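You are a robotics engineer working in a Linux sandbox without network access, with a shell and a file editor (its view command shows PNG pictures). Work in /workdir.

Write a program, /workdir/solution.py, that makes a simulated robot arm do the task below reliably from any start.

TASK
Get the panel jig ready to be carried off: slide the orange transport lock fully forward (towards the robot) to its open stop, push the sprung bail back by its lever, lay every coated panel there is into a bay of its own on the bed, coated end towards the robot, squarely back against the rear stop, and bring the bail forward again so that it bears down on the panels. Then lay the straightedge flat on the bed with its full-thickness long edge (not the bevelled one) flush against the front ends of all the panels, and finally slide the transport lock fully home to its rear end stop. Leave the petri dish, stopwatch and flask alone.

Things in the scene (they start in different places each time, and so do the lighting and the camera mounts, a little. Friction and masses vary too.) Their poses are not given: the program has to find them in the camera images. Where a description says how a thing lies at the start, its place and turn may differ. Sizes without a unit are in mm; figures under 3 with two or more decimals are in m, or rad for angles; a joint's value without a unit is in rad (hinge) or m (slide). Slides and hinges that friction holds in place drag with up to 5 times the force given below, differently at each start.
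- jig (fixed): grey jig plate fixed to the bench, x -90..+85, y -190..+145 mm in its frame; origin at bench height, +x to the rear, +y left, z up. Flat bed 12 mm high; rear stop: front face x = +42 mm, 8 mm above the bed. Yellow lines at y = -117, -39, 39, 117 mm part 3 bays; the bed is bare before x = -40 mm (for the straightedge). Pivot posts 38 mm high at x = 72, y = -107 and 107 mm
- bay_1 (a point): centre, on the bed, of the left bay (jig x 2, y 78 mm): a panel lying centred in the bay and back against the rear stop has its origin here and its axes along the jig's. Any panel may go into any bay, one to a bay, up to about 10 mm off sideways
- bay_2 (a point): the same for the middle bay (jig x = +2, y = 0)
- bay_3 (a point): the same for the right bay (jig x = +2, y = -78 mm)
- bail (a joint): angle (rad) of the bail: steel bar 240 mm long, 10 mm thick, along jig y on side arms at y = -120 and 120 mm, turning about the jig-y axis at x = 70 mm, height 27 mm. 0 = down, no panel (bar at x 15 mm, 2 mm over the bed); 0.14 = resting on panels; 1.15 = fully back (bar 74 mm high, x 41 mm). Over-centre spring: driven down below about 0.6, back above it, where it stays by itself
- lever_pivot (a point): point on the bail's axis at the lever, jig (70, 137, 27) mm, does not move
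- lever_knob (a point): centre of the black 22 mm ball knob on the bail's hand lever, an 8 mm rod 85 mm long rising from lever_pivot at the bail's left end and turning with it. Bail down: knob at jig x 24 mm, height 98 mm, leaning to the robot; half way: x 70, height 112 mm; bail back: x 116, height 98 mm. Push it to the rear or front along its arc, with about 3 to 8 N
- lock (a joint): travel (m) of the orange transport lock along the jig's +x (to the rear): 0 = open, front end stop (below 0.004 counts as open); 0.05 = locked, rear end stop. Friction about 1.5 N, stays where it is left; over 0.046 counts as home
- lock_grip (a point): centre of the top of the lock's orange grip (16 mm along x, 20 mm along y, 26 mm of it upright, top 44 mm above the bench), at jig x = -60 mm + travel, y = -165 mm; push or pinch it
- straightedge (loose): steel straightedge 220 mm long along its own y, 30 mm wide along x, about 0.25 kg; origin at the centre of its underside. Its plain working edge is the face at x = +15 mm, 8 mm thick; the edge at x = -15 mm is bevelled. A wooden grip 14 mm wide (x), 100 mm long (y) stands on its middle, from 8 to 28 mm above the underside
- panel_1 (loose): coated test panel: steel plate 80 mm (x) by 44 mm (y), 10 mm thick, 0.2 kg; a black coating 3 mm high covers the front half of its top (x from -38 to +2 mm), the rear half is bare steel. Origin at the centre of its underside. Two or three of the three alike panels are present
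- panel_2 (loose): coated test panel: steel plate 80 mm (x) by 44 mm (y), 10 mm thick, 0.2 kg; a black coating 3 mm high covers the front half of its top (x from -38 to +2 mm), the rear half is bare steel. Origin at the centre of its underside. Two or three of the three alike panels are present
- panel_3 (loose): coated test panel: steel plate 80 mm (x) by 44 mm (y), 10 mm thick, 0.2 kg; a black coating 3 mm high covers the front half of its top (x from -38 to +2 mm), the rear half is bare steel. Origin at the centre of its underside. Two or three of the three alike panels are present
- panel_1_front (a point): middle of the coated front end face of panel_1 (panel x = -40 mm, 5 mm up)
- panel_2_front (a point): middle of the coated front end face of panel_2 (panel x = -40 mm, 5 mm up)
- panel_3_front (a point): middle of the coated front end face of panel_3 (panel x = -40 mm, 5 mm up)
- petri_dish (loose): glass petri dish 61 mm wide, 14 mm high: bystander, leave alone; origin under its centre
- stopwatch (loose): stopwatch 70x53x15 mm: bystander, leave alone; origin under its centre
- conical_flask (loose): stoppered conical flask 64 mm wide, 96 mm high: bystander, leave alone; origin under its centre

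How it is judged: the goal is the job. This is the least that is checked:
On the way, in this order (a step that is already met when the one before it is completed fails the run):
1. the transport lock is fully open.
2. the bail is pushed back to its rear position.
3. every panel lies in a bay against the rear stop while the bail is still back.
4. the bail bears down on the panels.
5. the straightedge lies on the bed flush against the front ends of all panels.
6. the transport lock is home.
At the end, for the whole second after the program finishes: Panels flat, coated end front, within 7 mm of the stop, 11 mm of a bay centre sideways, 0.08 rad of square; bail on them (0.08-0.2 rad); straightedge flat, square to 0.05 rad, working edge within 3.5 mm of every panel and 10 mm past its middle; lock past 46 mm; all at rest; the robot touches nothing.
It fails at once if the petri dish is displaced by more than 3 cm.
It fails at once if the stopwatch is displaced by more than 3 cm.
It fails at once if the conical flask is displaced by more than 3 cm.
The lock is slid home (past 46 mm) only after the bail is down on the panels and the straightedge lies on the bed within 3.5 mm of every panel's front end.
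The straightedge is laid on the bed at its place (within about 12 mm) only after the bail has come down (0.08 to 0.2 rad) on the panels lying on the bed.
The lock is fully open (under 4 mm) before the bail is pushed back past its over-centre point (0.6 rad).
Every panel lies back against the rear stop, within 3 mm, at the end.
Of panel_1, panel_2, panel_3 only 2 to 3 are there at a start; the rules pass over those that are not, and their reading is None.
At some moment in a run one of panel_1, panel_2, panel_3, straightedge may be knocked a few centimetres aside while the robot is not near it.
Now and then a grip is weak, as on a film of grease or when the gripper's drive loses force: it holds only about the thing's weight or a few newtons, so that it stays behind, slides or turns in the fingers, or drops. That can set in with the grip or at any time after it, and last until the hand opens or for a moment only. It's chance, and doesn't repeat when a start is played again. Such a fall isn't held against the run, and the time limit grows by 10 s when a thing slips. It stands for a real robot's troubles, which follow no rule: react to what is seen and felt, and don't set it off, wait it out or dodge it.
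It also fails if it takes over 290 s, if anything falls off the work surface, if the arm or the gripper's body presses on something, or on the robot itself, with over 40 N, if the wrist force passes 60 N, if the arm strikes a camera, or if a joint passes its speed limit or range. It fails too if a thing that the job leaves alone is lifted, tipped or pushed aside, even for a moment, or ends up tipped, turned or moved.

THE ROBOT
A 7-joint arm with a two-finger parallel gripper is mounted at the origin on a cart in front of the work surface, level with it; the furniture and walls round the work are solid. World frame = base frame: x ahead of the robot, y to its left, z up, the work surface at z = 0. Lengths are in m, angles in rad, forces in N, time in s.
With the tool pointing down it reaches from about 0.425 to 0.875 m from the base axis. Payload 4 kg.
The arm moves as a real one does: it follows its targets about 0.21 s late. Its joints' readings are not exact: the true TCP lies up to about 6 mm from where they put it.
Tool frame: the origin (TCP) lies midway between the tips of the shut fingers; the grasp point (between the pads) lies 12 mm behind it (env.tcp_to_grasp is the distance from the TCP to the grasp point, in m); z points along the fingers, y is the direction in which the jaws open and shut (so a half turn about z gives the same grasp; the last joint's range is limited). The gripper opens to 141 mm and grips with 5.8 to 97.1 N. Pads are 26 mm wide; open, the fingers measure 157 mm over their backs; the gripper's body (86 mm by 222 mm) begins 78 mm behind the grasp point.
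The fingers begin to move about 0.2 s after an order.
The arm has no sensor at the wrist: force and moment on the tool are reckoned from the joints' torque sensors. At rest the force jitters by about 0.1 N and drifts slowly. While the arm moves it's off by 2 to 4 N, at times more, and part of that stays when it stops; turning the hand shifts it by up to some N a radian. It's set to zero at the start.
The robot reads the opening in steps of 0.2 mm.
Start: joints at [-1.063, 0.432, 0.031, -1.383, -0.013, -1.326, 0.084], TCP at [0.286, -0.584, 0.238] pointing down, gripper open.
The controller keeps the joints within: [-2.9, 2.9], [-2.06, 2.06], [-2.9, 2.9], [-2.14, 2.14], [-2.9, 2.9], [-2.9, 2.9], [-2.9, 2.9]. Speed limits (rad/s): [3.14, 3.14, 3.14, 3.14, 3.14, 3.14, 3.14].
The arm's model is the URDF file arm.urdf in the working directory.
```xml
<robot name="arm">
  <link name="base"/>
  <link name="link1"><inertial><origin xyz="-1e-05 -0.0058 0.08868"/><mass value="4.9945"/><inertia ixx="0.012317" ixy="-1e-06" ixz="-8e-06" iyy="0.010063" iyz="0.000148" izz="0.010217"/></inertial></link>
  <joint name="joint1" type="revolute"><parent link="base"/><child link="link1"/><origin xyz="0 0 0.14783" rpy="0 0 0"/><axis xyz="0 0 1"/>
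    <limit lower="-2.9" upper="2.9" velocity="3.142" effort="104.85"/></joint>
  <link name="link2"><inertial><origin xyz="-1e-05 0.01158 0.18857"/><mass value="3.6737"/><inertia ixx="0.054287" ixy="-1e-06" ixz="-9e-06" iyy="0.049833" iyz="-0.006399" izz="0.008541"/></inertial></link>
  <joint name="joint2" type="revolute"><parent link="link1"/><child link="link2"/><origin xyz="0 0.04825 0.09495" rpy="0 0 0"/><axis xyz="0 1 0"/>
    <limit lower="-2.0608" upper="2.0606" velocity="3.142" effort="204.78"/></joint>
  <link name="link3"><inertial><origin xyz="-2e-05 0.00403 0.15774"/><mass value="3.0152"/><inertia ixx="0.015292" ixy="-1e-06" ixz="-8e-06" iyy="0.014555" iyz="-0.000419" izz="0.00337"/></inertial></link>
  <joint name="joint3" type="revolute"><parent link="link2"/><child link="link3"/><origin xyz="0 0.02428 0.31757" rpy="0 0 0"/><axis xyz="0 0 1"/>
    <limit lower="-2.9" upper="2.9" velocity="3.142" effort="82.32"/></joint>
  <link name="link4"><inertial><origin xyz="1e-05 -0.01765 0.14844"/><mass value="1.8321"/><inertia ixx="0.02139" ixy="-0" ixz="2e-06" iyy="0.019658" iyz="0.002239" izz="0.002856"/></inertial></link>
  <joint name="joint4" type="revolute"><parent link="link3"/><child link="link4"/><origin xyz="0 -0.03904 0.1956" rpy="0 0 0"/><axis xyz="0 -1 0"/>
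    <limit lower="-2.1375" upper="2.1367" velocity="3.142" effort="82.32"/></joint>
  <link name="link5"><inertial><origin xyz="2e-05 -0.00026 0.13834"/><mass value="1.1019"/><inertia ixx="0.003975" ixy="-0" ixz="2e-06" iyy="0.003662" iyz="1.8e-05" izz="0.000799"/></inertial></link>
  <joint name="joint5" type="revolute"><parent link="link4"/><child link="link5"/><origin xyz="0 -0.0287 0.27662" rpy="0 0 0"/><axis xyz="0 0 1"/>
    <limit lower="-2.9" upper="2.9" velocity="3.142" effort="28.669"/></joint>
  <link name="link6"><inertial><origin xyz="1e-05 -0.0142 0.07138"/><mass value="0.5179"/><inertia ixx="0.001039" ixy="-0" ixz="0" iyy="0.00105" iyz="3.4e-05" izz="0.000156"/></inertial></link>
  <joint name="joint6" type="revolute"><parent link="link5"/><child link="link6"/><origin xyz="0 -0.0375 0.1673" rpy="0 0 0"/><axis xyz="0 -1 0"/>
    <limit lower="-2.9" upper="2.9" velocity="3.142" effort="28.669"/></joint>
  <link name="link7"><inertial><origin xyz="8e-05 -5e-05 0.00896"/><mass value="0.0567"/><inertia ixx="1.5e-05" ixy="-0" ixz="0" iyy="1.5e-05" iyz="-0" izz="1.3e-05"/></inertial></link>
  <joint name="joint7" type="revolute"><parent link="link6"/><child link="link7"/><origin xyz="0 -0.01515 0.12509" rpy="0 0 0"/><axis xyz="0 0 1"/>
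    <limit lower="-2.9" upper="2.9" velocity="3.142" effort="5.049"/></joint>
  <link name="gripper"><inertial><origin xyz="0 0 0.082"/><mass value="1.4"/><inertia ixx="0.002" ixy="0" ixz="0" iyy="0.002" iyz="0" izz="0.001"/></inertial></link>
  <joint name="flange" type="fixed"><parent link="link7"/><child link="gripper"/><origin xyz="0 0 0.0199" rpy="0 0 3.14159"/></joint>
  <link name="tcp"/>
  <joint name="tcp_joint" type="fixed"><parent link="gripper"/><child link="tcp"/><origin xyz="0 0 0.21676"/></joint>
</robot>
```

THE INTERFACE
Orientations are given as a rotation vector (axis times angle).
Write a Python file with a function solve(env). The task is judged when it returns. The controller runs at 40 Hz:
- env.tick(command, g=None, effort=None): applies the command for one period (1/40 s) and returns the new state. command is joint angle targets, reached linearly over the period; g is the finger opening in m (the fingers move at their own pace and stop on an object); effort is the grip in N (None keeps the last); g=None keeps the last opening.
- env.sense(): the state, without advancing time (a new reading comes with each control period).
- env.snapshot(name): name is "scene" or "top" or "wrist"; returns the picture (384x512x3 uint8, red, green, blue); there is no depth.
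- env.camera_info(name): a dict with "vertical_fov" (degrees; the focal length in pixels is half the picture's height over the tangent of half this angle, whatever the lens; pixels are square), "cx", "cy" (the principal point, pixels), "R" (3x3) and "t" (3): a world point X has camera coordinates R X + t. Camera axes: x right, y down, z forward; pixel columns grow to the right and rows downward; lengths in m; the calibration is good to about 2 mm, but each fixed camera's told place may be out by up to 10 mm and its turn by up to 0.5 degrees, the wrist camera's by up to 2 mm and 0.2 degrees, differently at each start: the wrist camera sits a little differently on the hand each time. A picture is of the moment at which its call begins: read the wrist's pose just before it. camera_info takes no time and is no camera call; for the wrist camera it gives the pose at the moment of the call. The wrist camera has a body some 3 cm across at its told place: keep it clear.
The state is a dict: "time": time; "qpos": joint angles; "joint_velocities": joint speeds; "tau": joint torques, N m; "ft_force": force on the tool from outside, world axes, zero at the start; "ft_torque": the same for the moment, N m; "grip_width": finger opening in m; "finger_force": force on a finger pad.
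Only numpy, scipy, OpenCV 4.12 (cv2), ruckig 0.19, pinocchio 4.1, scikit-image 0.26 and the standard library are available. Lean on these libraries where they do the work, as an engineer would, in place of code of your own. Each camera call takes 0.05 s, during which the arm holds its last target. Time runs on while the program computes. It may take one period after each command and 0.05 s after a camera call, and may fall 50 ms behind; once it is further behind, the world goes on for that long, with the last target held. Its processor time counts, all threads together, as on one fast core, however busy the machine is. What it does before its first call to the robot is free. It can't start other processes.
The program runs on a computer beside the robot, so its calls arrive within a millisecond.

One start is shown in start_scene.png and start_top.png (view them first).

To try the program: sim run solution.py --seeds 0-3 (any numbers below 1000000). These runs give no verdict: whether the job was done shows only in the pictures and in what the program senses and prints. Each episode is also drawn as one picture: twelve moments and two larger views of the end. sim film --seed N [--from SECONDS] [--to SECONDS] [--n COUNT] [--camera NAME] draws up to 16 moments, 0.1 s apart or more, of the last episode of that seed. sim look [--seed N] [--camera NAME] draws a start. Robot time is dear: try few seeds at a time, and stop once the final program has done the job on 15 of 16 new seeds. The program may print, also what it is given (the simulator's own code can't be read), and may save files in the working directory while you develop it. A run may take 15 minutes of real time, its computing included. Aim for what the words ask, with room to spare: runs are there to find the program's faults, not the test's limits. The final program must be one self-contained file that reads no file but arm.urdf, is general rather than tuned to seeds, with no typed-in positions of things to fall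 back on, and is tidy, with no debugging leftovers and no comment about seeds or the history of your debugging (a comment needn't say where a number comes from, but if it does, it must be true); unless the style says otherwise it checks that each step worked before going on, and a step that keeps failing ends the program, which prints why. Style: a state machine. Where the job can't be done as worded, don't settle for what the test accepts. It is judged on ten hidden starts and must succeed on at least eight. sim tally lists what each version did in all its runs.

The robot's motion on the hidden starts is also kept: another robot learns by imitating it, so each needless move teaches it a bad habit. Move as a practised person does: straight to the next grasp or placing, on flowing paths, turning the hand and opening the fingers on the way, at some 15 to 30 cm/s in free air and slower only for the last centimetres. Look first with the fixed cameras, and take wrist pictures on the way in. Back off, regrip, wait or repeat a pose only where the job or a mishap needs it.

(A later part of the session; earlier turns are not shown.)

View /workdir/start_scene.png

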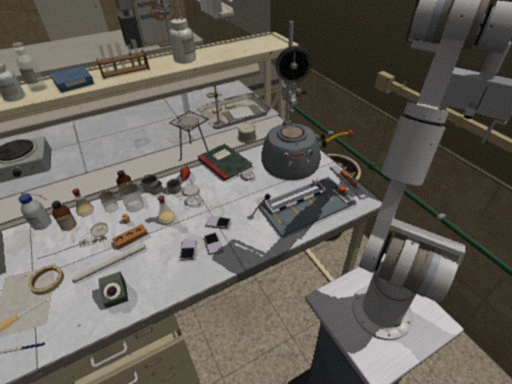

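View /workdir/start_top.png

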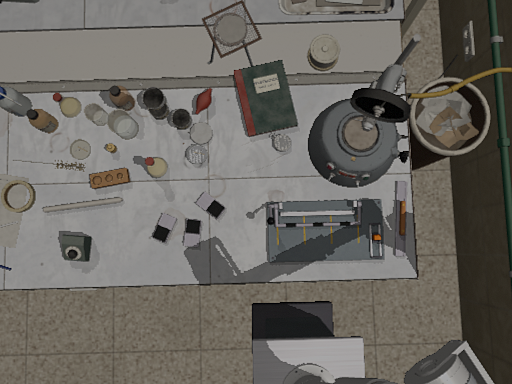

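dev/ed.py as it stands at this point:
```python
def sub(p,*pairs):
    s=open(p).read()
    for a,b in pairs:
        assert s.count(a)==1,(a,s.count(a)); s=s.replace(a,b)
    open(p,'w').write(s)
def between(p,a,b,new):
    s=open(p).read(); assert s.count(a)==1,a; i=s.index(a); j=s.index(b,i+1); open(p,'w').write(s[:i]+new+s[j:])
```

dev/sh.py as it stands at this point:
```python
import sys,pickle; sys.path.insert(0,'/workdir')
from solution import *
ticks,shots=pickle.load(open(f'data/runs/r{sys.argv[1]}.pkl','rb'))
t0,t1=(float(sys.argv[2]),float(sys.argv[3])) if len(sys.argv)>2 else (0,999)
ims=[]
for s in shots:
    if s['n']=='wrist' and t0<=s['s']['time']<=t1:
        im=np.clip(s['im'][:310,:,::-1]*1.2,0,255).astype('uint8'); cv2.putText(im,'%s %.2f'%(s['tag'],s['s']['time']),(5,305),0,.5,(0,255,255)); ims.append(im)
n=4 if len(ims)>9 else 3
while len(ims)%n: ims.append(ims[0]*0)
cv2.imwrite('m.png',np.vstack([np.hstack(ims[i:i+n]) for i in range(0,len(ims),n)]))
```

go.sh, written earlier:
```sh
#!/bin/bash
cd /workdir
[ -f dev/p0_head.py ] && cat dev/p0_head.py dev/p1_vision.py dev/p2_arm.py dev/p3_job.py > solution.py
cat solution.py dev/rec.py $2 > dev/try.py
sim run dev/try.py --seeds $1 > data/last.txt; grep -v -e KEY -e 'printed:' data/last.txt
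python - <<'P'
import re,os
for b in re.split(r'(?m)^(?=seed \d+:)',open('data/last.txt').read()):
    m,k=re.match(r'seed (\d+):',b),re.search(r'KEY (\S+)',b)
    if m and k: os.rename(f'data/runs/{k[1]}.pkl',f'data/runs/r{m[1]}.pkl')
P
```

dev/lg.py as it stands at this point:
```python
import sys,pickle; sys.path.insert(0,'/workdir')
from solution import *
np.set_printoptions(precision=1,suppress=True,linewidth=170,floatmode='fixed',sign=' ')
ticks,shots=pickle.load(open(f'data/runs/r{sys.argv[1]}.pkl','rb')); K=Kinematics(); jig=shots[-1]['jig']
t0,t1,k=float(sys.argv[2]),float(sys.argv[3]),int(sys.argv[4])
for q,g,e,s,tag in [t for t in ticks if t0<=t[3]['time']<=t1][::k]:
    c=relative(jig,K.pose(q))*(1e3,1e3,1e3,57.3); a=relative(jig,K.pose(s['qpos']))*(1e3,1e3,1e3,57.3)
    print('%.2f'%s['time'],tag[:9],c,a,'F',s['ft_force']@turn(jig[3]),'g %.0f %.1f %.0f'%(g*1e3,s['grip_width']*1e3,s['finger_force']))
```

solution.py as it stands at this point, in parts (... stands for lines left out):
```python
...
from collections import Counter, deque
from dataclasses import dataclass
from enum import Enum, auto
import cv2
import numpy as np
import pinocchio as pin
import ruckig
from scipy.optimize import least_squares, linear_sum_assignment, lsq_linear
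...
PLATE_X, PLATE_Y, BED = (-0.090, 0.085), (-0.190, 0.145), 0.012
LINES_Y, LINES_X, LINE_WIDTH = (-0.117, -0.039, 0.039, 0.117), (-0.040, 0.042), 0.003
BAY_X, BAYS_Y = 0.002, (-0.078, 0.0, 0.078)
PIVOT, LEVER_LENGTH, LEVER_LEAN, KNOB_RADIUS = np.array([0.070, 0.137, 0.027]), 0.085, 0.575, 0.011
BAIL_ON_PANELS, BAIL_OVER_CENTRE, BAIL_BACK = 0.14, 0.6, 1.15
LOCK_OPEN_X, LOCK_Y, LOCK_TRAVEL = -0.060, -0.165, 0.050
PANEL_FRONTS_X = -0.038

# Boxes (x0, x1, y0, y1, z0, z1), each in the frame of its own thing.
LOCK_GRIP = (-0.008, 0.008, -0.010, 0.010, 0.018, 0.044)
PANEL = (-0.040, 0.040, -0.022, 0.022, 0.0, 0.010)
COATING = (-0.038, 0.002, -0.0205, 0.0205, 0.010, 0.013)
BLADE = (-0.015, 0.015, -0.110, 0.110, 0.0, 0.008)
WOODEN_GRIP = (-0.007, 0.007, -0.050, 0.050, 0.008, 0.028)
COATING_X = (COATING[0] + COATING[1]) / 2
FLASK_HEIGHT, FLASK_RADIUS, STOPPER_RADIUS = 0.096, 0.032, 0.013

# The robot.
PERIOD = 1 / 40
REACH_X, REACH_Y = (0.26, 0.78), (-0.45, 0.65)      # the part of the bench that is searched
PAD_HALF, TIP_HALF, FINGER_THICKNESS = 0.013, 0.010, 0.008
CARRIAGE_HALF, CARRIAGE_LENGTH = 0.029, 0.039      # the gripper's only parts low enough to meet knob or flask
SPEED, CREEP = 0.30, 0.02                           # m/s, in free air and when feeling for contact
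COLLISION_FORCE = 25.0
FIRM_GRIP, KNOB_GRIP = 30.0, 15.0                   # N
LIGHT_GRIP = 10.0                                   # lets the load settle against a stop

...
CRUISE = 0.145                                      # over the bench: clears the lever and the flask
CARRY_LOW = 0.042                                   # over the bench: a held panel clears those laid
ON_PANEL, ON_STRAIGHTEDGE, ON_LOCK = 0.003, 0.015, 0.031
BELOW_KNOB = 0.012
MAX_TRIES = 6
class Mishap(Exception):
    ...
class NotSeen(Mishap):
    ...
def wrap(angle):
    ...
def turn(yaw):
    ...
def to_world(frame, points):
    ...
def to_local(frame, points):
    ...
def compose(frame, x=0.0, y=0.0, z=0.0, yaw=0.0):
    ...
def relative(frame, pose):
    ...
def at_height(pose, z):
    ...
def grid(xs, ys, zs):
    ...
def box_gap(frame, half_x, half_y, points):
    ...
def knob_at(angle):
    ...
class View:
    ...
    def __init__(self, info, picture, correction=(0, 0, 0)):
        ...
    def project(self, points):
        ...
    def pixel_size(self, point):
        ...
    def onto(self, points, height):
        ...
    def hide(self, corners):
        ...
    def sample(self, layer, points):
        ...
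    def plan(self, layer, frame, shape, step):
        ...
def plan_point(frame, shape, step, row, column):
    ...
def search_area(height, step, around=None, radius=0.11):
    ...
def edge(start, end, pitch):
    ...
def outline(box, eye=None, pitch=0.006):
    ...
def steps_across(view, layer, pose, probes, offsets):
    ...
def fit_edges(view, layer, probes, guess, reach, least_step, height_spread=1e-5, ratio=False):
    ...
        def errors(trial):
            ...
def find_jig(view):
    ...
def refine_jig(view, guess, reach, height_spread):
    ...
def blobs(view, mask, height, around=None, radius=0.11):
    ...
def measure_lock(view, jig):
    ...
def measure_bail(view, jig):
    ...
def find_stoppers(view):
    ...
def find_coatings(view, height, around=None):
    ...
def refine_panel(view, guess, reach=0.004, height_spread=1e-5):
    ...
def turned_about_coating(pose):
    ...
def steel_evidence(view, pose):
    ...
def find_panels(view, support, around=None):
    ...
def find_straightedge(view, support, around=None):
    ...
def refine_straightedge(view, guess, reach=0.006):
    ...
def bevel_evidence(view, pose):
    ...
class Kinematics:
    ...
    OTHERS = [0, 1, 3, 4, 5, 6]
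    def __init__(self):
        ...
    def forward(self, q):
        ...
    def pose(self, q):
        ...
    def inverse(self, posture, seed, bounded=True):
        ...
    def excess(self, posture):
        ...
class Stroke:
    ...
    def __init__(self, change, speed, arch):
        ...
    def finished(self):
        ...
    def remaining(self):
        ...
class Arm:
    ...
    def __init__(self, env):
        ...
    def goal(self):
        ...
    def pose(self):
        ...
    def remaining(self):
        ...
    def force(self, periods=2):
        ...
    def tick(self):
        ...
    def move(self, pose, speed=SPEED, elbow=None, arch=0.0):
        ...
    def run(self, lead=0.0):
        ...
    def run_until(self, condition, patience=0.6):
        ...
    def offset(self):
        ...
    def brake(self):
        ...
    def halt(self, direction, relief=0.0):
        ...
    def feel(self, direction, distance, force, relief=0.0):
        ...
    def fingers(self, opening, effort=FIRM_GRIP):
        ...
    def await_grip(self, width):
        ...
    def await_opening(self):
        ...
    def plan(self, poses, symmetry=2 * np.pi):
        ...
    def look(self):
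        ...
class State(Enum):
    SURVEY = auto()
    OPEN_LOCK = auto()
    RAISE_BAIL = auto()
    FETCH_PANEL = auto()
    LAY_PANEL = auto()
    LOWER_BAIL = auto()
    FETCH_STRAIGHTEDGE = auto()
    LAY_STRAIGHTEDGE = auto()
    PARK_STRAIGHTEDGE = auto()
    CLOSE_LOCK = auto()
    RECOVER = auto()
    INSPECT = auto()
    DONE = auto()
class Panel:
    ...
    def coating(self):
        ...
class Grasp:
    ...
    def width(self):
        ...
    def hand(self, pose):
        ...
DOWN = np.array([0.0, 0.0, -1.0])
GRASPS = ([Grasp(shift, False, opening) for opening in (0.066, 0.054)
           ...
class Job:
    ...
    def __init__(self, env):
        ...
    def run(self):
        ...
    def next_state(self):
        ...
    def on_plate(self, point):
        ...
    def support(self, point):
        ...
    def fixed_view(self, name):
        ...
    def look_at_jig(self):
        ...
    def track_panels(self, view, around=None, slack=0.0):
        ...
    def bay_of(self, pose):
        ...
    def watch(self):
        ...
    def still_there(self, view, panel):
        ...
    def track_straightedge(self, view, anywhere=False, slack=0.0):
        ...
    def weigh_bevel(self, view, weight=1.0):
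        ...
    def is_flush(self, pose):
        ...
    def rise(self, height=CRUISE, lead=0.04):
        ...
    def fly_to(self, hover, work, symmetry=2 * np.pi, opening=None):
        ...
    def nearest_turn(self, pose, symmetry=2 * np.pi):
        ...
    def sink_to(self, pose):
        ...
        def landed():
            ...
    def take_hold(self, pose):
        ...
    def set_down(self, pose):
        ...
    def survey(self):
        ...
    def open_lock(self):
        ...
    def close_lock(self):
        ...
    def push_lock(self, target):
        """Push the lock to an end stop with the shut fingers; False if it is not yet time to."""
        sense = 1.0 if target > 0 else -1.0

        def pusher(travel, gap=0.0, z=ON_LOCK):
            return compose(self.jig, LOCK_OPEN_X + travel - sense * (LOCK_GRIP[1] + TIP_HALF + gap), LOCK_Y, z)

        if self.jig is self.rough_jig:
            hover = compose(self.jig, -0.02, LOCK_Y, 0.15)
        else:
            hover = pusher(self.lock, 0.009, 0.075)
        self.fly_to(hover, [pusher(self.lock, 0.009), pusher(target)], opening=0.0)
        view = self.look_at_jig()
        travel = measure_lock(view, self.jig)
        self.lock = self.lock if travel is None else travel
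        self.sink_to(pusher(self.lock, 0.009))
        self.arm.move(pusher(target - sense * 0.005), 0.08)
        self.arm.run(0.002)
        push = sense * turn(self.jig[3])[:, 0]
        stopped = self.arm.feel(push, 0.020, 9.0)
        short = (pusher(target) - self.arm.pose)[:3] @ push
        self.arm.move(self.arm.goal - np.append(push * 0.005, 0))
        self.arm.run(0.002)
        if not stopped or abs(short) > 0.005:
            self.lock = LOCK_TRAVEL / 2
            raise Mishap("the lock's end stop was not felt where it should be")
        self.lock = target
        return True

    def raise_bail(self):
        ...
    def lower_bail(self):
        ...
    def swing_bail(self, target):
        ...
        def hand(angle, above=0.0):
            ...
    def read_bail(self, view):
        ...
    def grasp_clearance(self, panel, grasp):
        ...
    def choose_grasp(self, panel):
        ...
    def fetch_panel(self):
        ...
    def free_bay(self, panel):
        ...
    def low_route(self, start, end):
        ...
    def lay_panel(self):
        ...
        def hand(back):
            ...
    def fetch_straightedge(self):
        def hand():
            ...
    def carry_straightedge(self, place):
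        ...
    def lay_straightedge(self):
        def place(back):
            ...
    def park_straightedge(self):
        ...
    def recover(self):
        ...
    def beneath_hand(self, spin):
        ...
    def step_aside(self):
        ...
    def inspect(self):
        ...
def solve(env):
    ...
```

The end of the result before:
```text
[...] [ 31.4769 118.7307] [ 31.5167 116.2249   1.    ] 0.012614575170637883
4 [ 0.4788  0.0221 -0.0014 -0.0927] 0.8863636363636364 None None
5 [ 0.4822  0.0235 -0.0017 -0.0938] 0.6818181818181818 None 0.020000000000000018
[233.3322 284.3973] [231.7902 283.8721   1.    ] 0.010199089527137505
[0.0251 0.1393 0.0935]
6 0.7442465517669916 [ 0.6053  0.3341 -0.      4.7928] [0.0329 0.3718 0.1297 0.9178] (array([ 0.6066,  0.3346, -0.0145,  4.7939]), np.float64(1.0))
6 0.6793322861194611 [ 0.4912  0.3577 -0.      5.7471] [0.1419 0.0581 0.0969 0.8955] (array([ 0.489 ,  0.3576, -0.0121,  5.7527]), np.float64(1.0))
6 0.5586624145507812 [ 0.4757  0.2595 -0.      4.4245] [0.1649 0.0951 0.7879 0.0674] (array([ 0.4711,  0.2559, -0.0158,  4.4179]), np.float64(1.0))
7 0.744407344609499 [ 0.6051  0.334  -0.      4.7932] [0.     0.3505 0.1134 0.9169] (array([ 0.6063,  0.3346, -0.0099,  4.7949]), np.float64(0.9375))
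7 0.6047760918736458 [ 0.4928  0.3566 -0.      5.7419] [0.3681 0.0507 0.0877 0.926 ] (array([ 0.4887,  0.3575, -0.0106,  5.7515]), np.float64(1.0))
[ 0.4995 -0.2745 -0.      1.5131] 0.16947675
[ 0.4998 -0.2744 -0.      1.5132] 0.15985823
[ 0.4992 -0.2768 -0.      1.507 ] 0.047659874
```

```bash
cd /workdir; python - <<'E'
import sys; sys.path.insert(0,'dev')
from ed import *
P='solution.py'
sub(P,("PAD_HALF, TIP_HALF, FINGER_THICKNESS = 0.013, 0.010, 0.008","PAD_HALF, FINGER_THICKNESS = 0.013, 0.008"),
("(LOCK_GRIP[1] + TIP_HALF + gap)","(LOCK_GRIP[1] + PAD_HALF + gap)"),("-0.0205, 0.0205","-0.020, 0.020"),
("abs(short) > 0.005:\n            self.lock = LOCK_TRAVEL / 2","abs(short) > 0.006:\n            self.lock = target - sense * (LOCK_TRAVEL - 0.004)"),
("pusher(target - sense * 0.005), 0.08","pusher(target - sense * 0.004), 0.08"))
E
dev/go.sh 0; python dev/sh.py 0
```

View /workdir/m.png

```text
seed 0: ran (49.63 s, 0.6 s of it while the program computed)
  peaks (forces smoothed over 0.04 s; joint_speed as a share of its limit): {'wrist_N': 24.72, 'joint_speed': 0.84}
    numpy/_core/_methods.py:235: RuntimeWarning: invalid value encountered in subtract
      return um.subtract(
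    5.5 s, RAISE_BAIL: the hand ran into something.
    47.1 s, CLOSE_LOCK: the hand ran into something.
    survey@0.0 open_lock@0.0 [-36.0 -164.5 30.6] raise_bail@5.4 recover@5.5 raise_bail@5.9 fetch_panel@10.1 lay_panel@12.8 [-1.8 -77.7 15.5] [1.6 -77.6 15.3] fetch_panel@17.0 lay_panel@20.2 [-2.8 -0.3 16.0] [4.2 0.2 15.9] fetch_panel@24.7 lay_panel@27.7 [-2.5 78.2 15.7] [2.7 79.4 15.5] lower_bail@31.7 fetch_straightedge@35.1 lay_straightedge@38.5 [-57.9 -0.2 28.0] [-50.8 -1.2 27.8] close_lock@42.8 [-30.0 -165.1 30.4] recover@47.1 inspect@47.5
    end 48.1 jig [ 0.4811  0.0229 -0.0009 -0.0952] bail 0.14 elbow -0.75
    panels [[1.2, -78.7, 11.9, 3.6], [1.7, -0.5, 11.7, 4.1], [1.5, 77.8, 11.8, -0.3]] edge [-51.7  -2.9  11.7   1.2]
seed 0 drawn, picture: /workdir/pics/film_79_0.png
1 run
```

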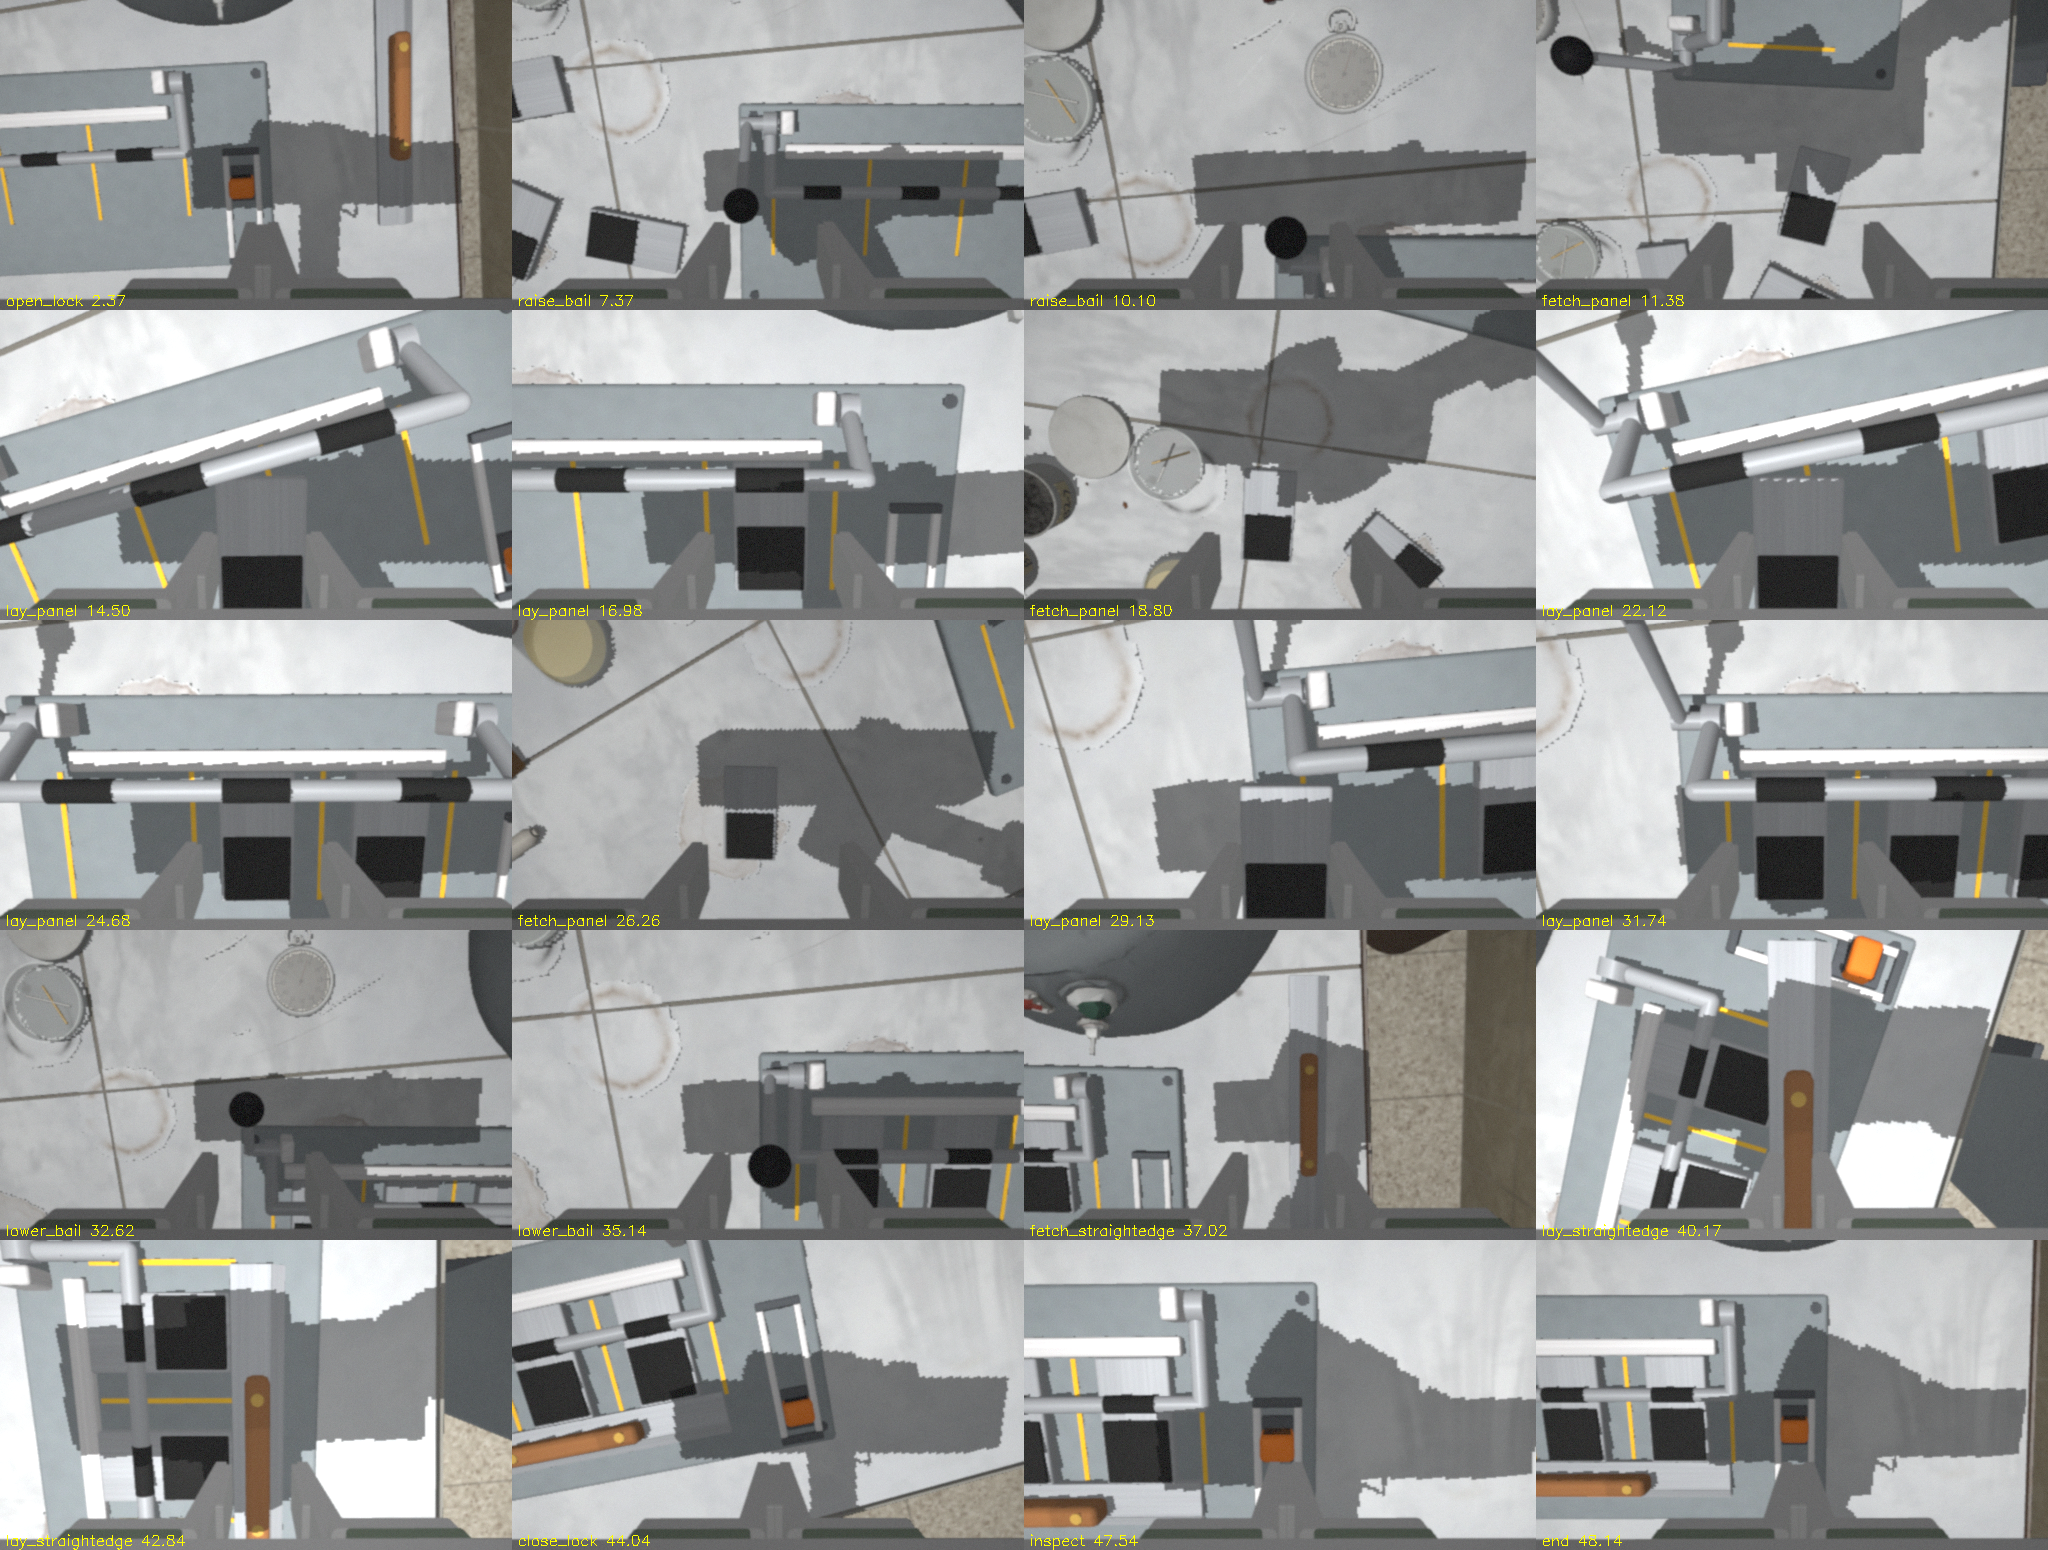

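```bash
cd /workdir; cat > dev/pl.py <<'E'
import sys,pickle; sys.path.insert(0,'/workdir')
from solution import *
ticks,shots=pickle.load(open(f'data/runs/r{sys.argv[1]}.pkl','rb')); K=Kinematics(); jig=shots[-1]['jig']
t=np.array([x[3]['time'] for x in ticks]); P=np.array([relative(jig,K.pose(x[3]['qpos'])) for x in ticks]); F=np.array([x[3]['ft_force']@turn(jig[3]) for x in ticks])
V=np.linalg.norm(np.gradient(P[:,:3],t,axis=0),axis=1); QV=np.abs([x[3]['joint_velocities'] for x in ticks]); W=np.array([x[3]['grip_width'] for x in ticks])
Q=np.array([x[0] for x in ticks]); dq=np.abs(np.diff(Q,axis=0)).max(1)*40
print('max joint speed',QV.max(0).round(2),t[QV.max(1).argmax()],'cmd',dq.max().round(2),t[dq.argmax()],'gaps',[(round(a,1),round(b,2)) for a,b in zip(t.tolist(),np.diff(t).tolist()) if b>.085])
im=np.full((1300,1900,3),255,np.uint8); X=t/t[-1]*1880+10
def line(x,y,c): cv2.polylines(im,[np.c_[x,y].astype(np.int32)],False,c,1,cv2.LINE_AA)
for k in range(int(t[-1])+1):
    x=int(k/t[-1]*1880+10); cv2.line(im,(x,0),(x,750),(225,)*3); cv2.putText(im,str(k),(x,12),0,.4,(0,0,0))
for y in (250,450,620): cv2.line(im,(0,y),(1900,y),(150,)*3)
line(X,250-V*700,(0,0,0)); line(X,450-P[:,2]*1000,(200,0,0)); line(X,450-W*1000,(0,150,0))
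for i,c in enumerate([(0,0,255),(0,150,0),(255,0,0)]): line(X,620-F[:,i]*5,c)
for s in shots: cv2.circle(im,(int(s['s']['time']/t[-1]*1880+10),258),3,(0,0,255) if s['n']=='wrist' else (255,0,0),-1)
line(560-P[:,1]*1100,1050-P[:,0]*1100,(0,0,0)); line(1500-P[:,1]*900,1200-P[:,2]*1800,(0,0,0))
cv2.imwrite('m.png',im)
E
python dev/pl.py 0; python dev/lg.py 0 12 16.8 3
```

View /workdir/m.png

View /workdir/pics/film_79_0.png

```text
max joint speed [0.98 0.42 0.38 0.71 0.41 0.53 2.64] 43.8417 cmd 2.7 47.0667 gaps [(9.5, 0.21), (23.8, 0.13), (30.9, 0.13), (47.5, 0.12)]
12.00 fetch_pan [ -28.1  236.0   13.8 -102.2] [ -28.3  241.2   55.4 -101.7] F [ 5.6 -2.6 -1.6] g 66 66.1 0
12.07 fetch_pan [ -28.1  236.0    7.7 -102.2] [ -28.6  241.3   40.7 -101.8] F [ 5.3 -2.3 -1.6] g 66 66.1 0
12.15 fetch_pan [ -28.1  236.0    4.1 -102.2] [ -28.6  241.2   29.1 -101.8] F [ 5.6 -2.5 -1.0] g 66 66.1 0
12.22 fetch_pan [ -28.1  236.0    2.9 -102.2] [ -28.5  240.9   19.9 -101.8] F [ 5.0 -1.9 -1.2] g 66 66.1 0
12.30 fetch_pan [ -28.1  236.0    2.9 -102.2] [ -28.5  239.7   13.1 -101.9] F [ 4.2 -1.7 -1.2] g 66 66.1 0
12.38 fetch_pan [ -28.1  236.0    2.9 -102.2] [ -28.4  238.5    8.8 -102.0] F [ 4.1 -1.7 -0.2] g 0 66.1 0
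12.45 fetch_pan [ -28.1  236.0    2.9 -102.2] [ -28.1  237.5    6.3 -102.1] F [ 4.1 -1.8 -0.4] g 0 66.1 0
12.53 fetch_pan [ -28.1  236.0    2.9 -102.2] [ -27.8  236.7    5.0 -102.2] F [ 4.6 -1.7 -0.3] g 0 66.1 0
12.60 fetch_pan [ -28.1  236.0    2.9 -102.2] [ -27.6  236.0    4.2 -102.3] F [ 4.8 -1.6 -0.2] g 0 62.9 0
12.68 fetch_pan [ -28.1  236.0    2.9 -102.2] [ -27.4  235.4    3.7 -102.3] F [ 4.7 -1.7 -0.3] g 0 53.9 0
12.75 fetch_pan [ -28.1  236.0    2.9 -102.2] [ -27.3  235.1    3.4 -102.3] F [ 2.6 -1.7  1.0] g 0 43.8 13
12.82 fetch_pan [ -28.1  236.0    2.9 -102.2] [ -27.3  235.0    3.4 -102.4] F [ 4.7 -1.6  1.5] g 0 43.6 30
12.90 lay_panel [ -28.1  236.0    3.1 -102.2] [ -27.3  235.0    3.4 -102.4] F [ 4.5 -1.5  2.5] g 0 43.6 30
12.97 lay_panel [ -28.1  236.0    5.2 -102.2] [ -27.3  235.0    3.4 -102.4] F [ 4.4 -1.6  2.7] g 0 43.6 30
13.05 lay_panel [ -28.1  236.0   11.7 -102.2] [ -27.3  235.0    3.4 -102.4] F [ 4.4 -1.6  2.7] g 0 43.6 30
13.12 lay_panel [ -28.1  236.0   21.4 -102.2] [ -27.3  235.1    3.5 -102.4] F [ 5.1 -1.5 -2.5] g 0 43.6 30
13.20 lay_panel [ -28.1  236.0   31.4 -102.2] [ -28.7  233.7    6.4 -102.4] F [ 5.0 -2.0 -3.2] g 0 43.6 30
13.28 lay_panel [ -28.1  234.8   38.8 -101.8] [ -31.1  231.4   13.5 -102.5] F [ 3.6 -3.6 -4.2] g 0 43.6 30
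13.35 lay_panel [ -27.8  229.9   41.6 -100.2] [ -29.5  232.0   22.6 -102.4] F [ 4.1 -2.8 -2.0] g 0 43.6 30
13.43 lay_panel [-27.2 219.9  41.9 -97.0] [ -27.6  233.1   30.7 -101.8] F [ 3.5 -1.7 -1.5] g 0 43.6 30
13.50 lay_panel [-26.4 204.9  41.9 -92.1] [ -27.8  232.6   36.4 -100.0] F [ 3.2 -1.6 -2.0] g 0 43.6 30
13.57 lay_panel [-25.2 185.1  41.9 -85.7] [-27.1 228.9  40.0 -97.1] F [ 2.6  0.7 -1.9] g 0 43.6 30
13.65 lay_panel [-24.0 162.9  41.9 -78.5] [-26.1 216.1  41.7 -93.2] F [ 3.1 -1.6 -2.8] g 0 43.6 30
13.72 lay_panel [-22.7 140.5  41.9 -71.2] [-25.2 199.7  42.3 -88.0] F [ 3.7  0.2 -2.9] g 0 43.6 30
13.80 lay_panel [-21.4 118.0  41.9 -63.9] [-23.5 180.4  42.7 -81.8] F [ 3.1 -0.0 -1.8] g 0 43.6 30
13.88 lay_panel [-20.1  95.5  41.9 -56.6] [-21.9 159.4  42.9 -75.1] F [ 1.1  1.5 -1.7] g 0 43.6 30
13.95 lay_panel [-18.9  73.1  41.9 -49.3] [-20.3 137.7  43.0 -68.2] F [-1.0  0.5 -2.0] g 0 43.6 30
14.03 lay_panel [-17.6  50.6  41.9 -42.0] [-18.7 115.5  43.1 -61.0] F [-0.4  0.8 -2.8] g 0 43.6 30
14.10 lay_panel [-16.3  28.1  41.9 -34.6] [-17.1  93.1  43.1 -53.8] F [-1.5  0.7 -1.7] g 0 43.6 30
14.18 lay_panel [-15.0   5.7  41.9 -27.3] [-15.5  70.6  43.1 -46.5] F [-2.3  0.6 -1.7] g 0 43.6 30
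14.25 lay_panel [-13.8 -16.8  41.9 -20.0] [-14.0  48.2  43.2 -39.1] F [-3.1  0.6 -2.2] g 0 43.6 30
14.32 lay_panel [-12.5 -38.2  41.9 -13.1] [-12.5  25.6  43.2 -31.7] F [-4.3 -0.2 -2.7] g 0 43.6 30
14.40 lay_panel [-11.5 -55.9  41.9  -7.3] [-11.0   3.3  43.2 -24.4] F [-4.4 -1.8 -2.1] g 0 43.6 30
14.47 lay_panel [-10.8 -68.6  41.9  -3.2] [ -9.6 -18.7  43.2 -17.7] F [-5.5 -1.6 -2.4] g 0 43.6 30
14.60 lay_panel [-10.2 -76.3  41.9  -0.7] [ -8.3 -52.0  43.4  -9.1] F [-6.6 -4.8 -2.8] g 0 43.6 30
14.68 lay_panel [ -8.1 -79.2  41.8   0.2] [ -8.8 -62.3  43.3  -5.4] F [-6.6 -4.0 -3.2] g 0 43.6 30
14.75 lay_panel [ -4.6 -79.5  39.6   0.3] [ -9.2 -67.5  43.2  -2.6] F [-7.5 -1.6 -2.9] g 0 43.6 30
14.82 lay_panel [ -2.4 -79.5  33.9   0.3] [ -9.1 -72.9  43.1  -1.0] F [-7.9 -3.0 -2.7] g 0 43.6 30
14.90 lay_panel [ -2.2 -79.5  26.7   0.3] [ -7.0 -77.2  41.7  -0.2] F [-7.4 -5.3 -1.6] g 0 43.6 30
14.97 lay_panel [ -2.2 -79.5  21.0   0.3] [ -4.3 -77.4  37.5   0.3] F [-7.4 -2.8 -2.2] g 0 43.6 30
15.05 lay_panel [ -2.2 -79.5  18.6   0.3] [ -2.2 -77.8  32.0   0.4] F [-7.5 -3.3 -2.3] g 0 43.8 10
15.12 lay_panel [ -2.2 -79.5  17.0   0.3] [ -0.8 -78.3  27.1   0.5] F [-8.2 -3.1 -2.3] g 0 43.8 10
15.20 lay_panel [ -2.2 -79.5  15.5   0.3] [  0.3 -78.9  23.4   0.4] F [-7.8 -3.5 -1.9] g 0 43.8 10
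15.28 lay_panel [ -2.2 -79.5  14.0   0.3] [  0.7 -79.1  20.4   0.4] F [-7.4 -3.4 -2.0] g 0 43.8 10
15.35 lay_panel [ -2.2 -79.5  12.5   0.3] [ -0.2 -79.1  17.9   0.4] F [-7.8 -3.7 -2.3] g 0 43.8 10
15.43 lay_panel [ -2.2 -79.5  11.0   0.3] [ -0.9 -79.2  15.8   0.4] F [-7.7 -3.6 -2.1] g 0 43.8 10
15.50 lay_panel [ -2.0 -79.5  15.9   0.3] [ -1.0 -79.1  15.3   0.5] F [-8.1 -4.1 15.9] g 0 43.8 10
15.57 lay_panel [ -0.8 -79.5  15.9   0.3] [ -1.0 -79.1  15.2   0.5] F [-8.0 -3.8 13.1] g 0 43.8 10
15.65 lay_panel [  0.7 -79.4  15.9   0.3] [ -1.0 -79.1  15.2   0.5] F [-7.9 -4.1 12.4] g 0 43.8 10
15.72 lay_panel [  2.2 -79.4  15.9   0.3] [ -1.0 -79.1  15.2   0.5] F [-7.7 -4.0  6.3] g 0 43.8 10
15.80 lay_panel [  3.7 -79.4  15.9   0.3] [ -0.9 -79.1  15.2   0.5] F [-8.0 -3.6  2.5] g 0 43.8 10
15.88 lay_panel [  5.2 -79.4  15.9   0.3] [ -0.8 -79.2  15.3   0.5] F [-9.5 -3.6  2.6] g 0 43.8 10
15.95 lay_panel [  6.7 -79.4  15.9   0.3] [  0.8 -79.2  15.3   0.4] F [-8.7 -3.3  0.4] g 0 43.8 10
16.02 lay_panel [  8.2 -79.4  15.9   0.3] [  2.3 -79.1  15.3   0.2] F [-10.5  -2.8   3.0] g 0 43.8 10
16.10 lay_panel [  9.7 -79.4  15.9   0.3] [  2.4 -79.0  15.2   0.0] F [-14.3  -2.9   6.2] g 0 43.8 10
16.23 lay_panel [  2.4 -79.4  15.9   0.3] [  2.4 -79.0  15.2   0.0] F [-15.9  -3.0   8.7] g 60 43.6 30
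16.30 lay_panel [  2.4 -79.4  15.9   0.3] [  2.4 -79.0  15.2   0.0] F [-13.8  -2.9   8.4] g 60 43.6 30
16.38 lay_panel [  2.4 -79.4  15.9   0.3] [  5.5 -79.0  14.9   0.1] F [-8.5 -3.3 -0.5] g 60 49.3 0
16.45 lay_panel [  2.4 -79.4  16.0   0.3] [  5.6 -79.0  14.8   0.2] F [-8.2 -3.1 -0.8] g 60 57.2 0
16.52 lay_panel [  2.4 -79.4  17.1   0.3] [  4.0 -79.1  14.7   0.2] F [-7.9 -3.1 -0.8] g 60 59.4 0
16.60 lay_panel [  2.4 -79.4  22.1   0.3] [  3.1 -79.1  15.2   0.2] F [-7.8 -3.0 -0.9] g 60 59.8 0
16.68 lay_panel [  2.4 -79.4  32.1   0.3] [  2.9 -79.1  16.8   0.2] F [-7.7 -2.7 -1.3] g 60 60.0 0
16.75 lay_panel [  2.4 -79.4  47.2   0.3] [  2.2 -79.5  20.6   0.3] F [-7.4 -2.6 -1.6] g 60 60.0 0
```

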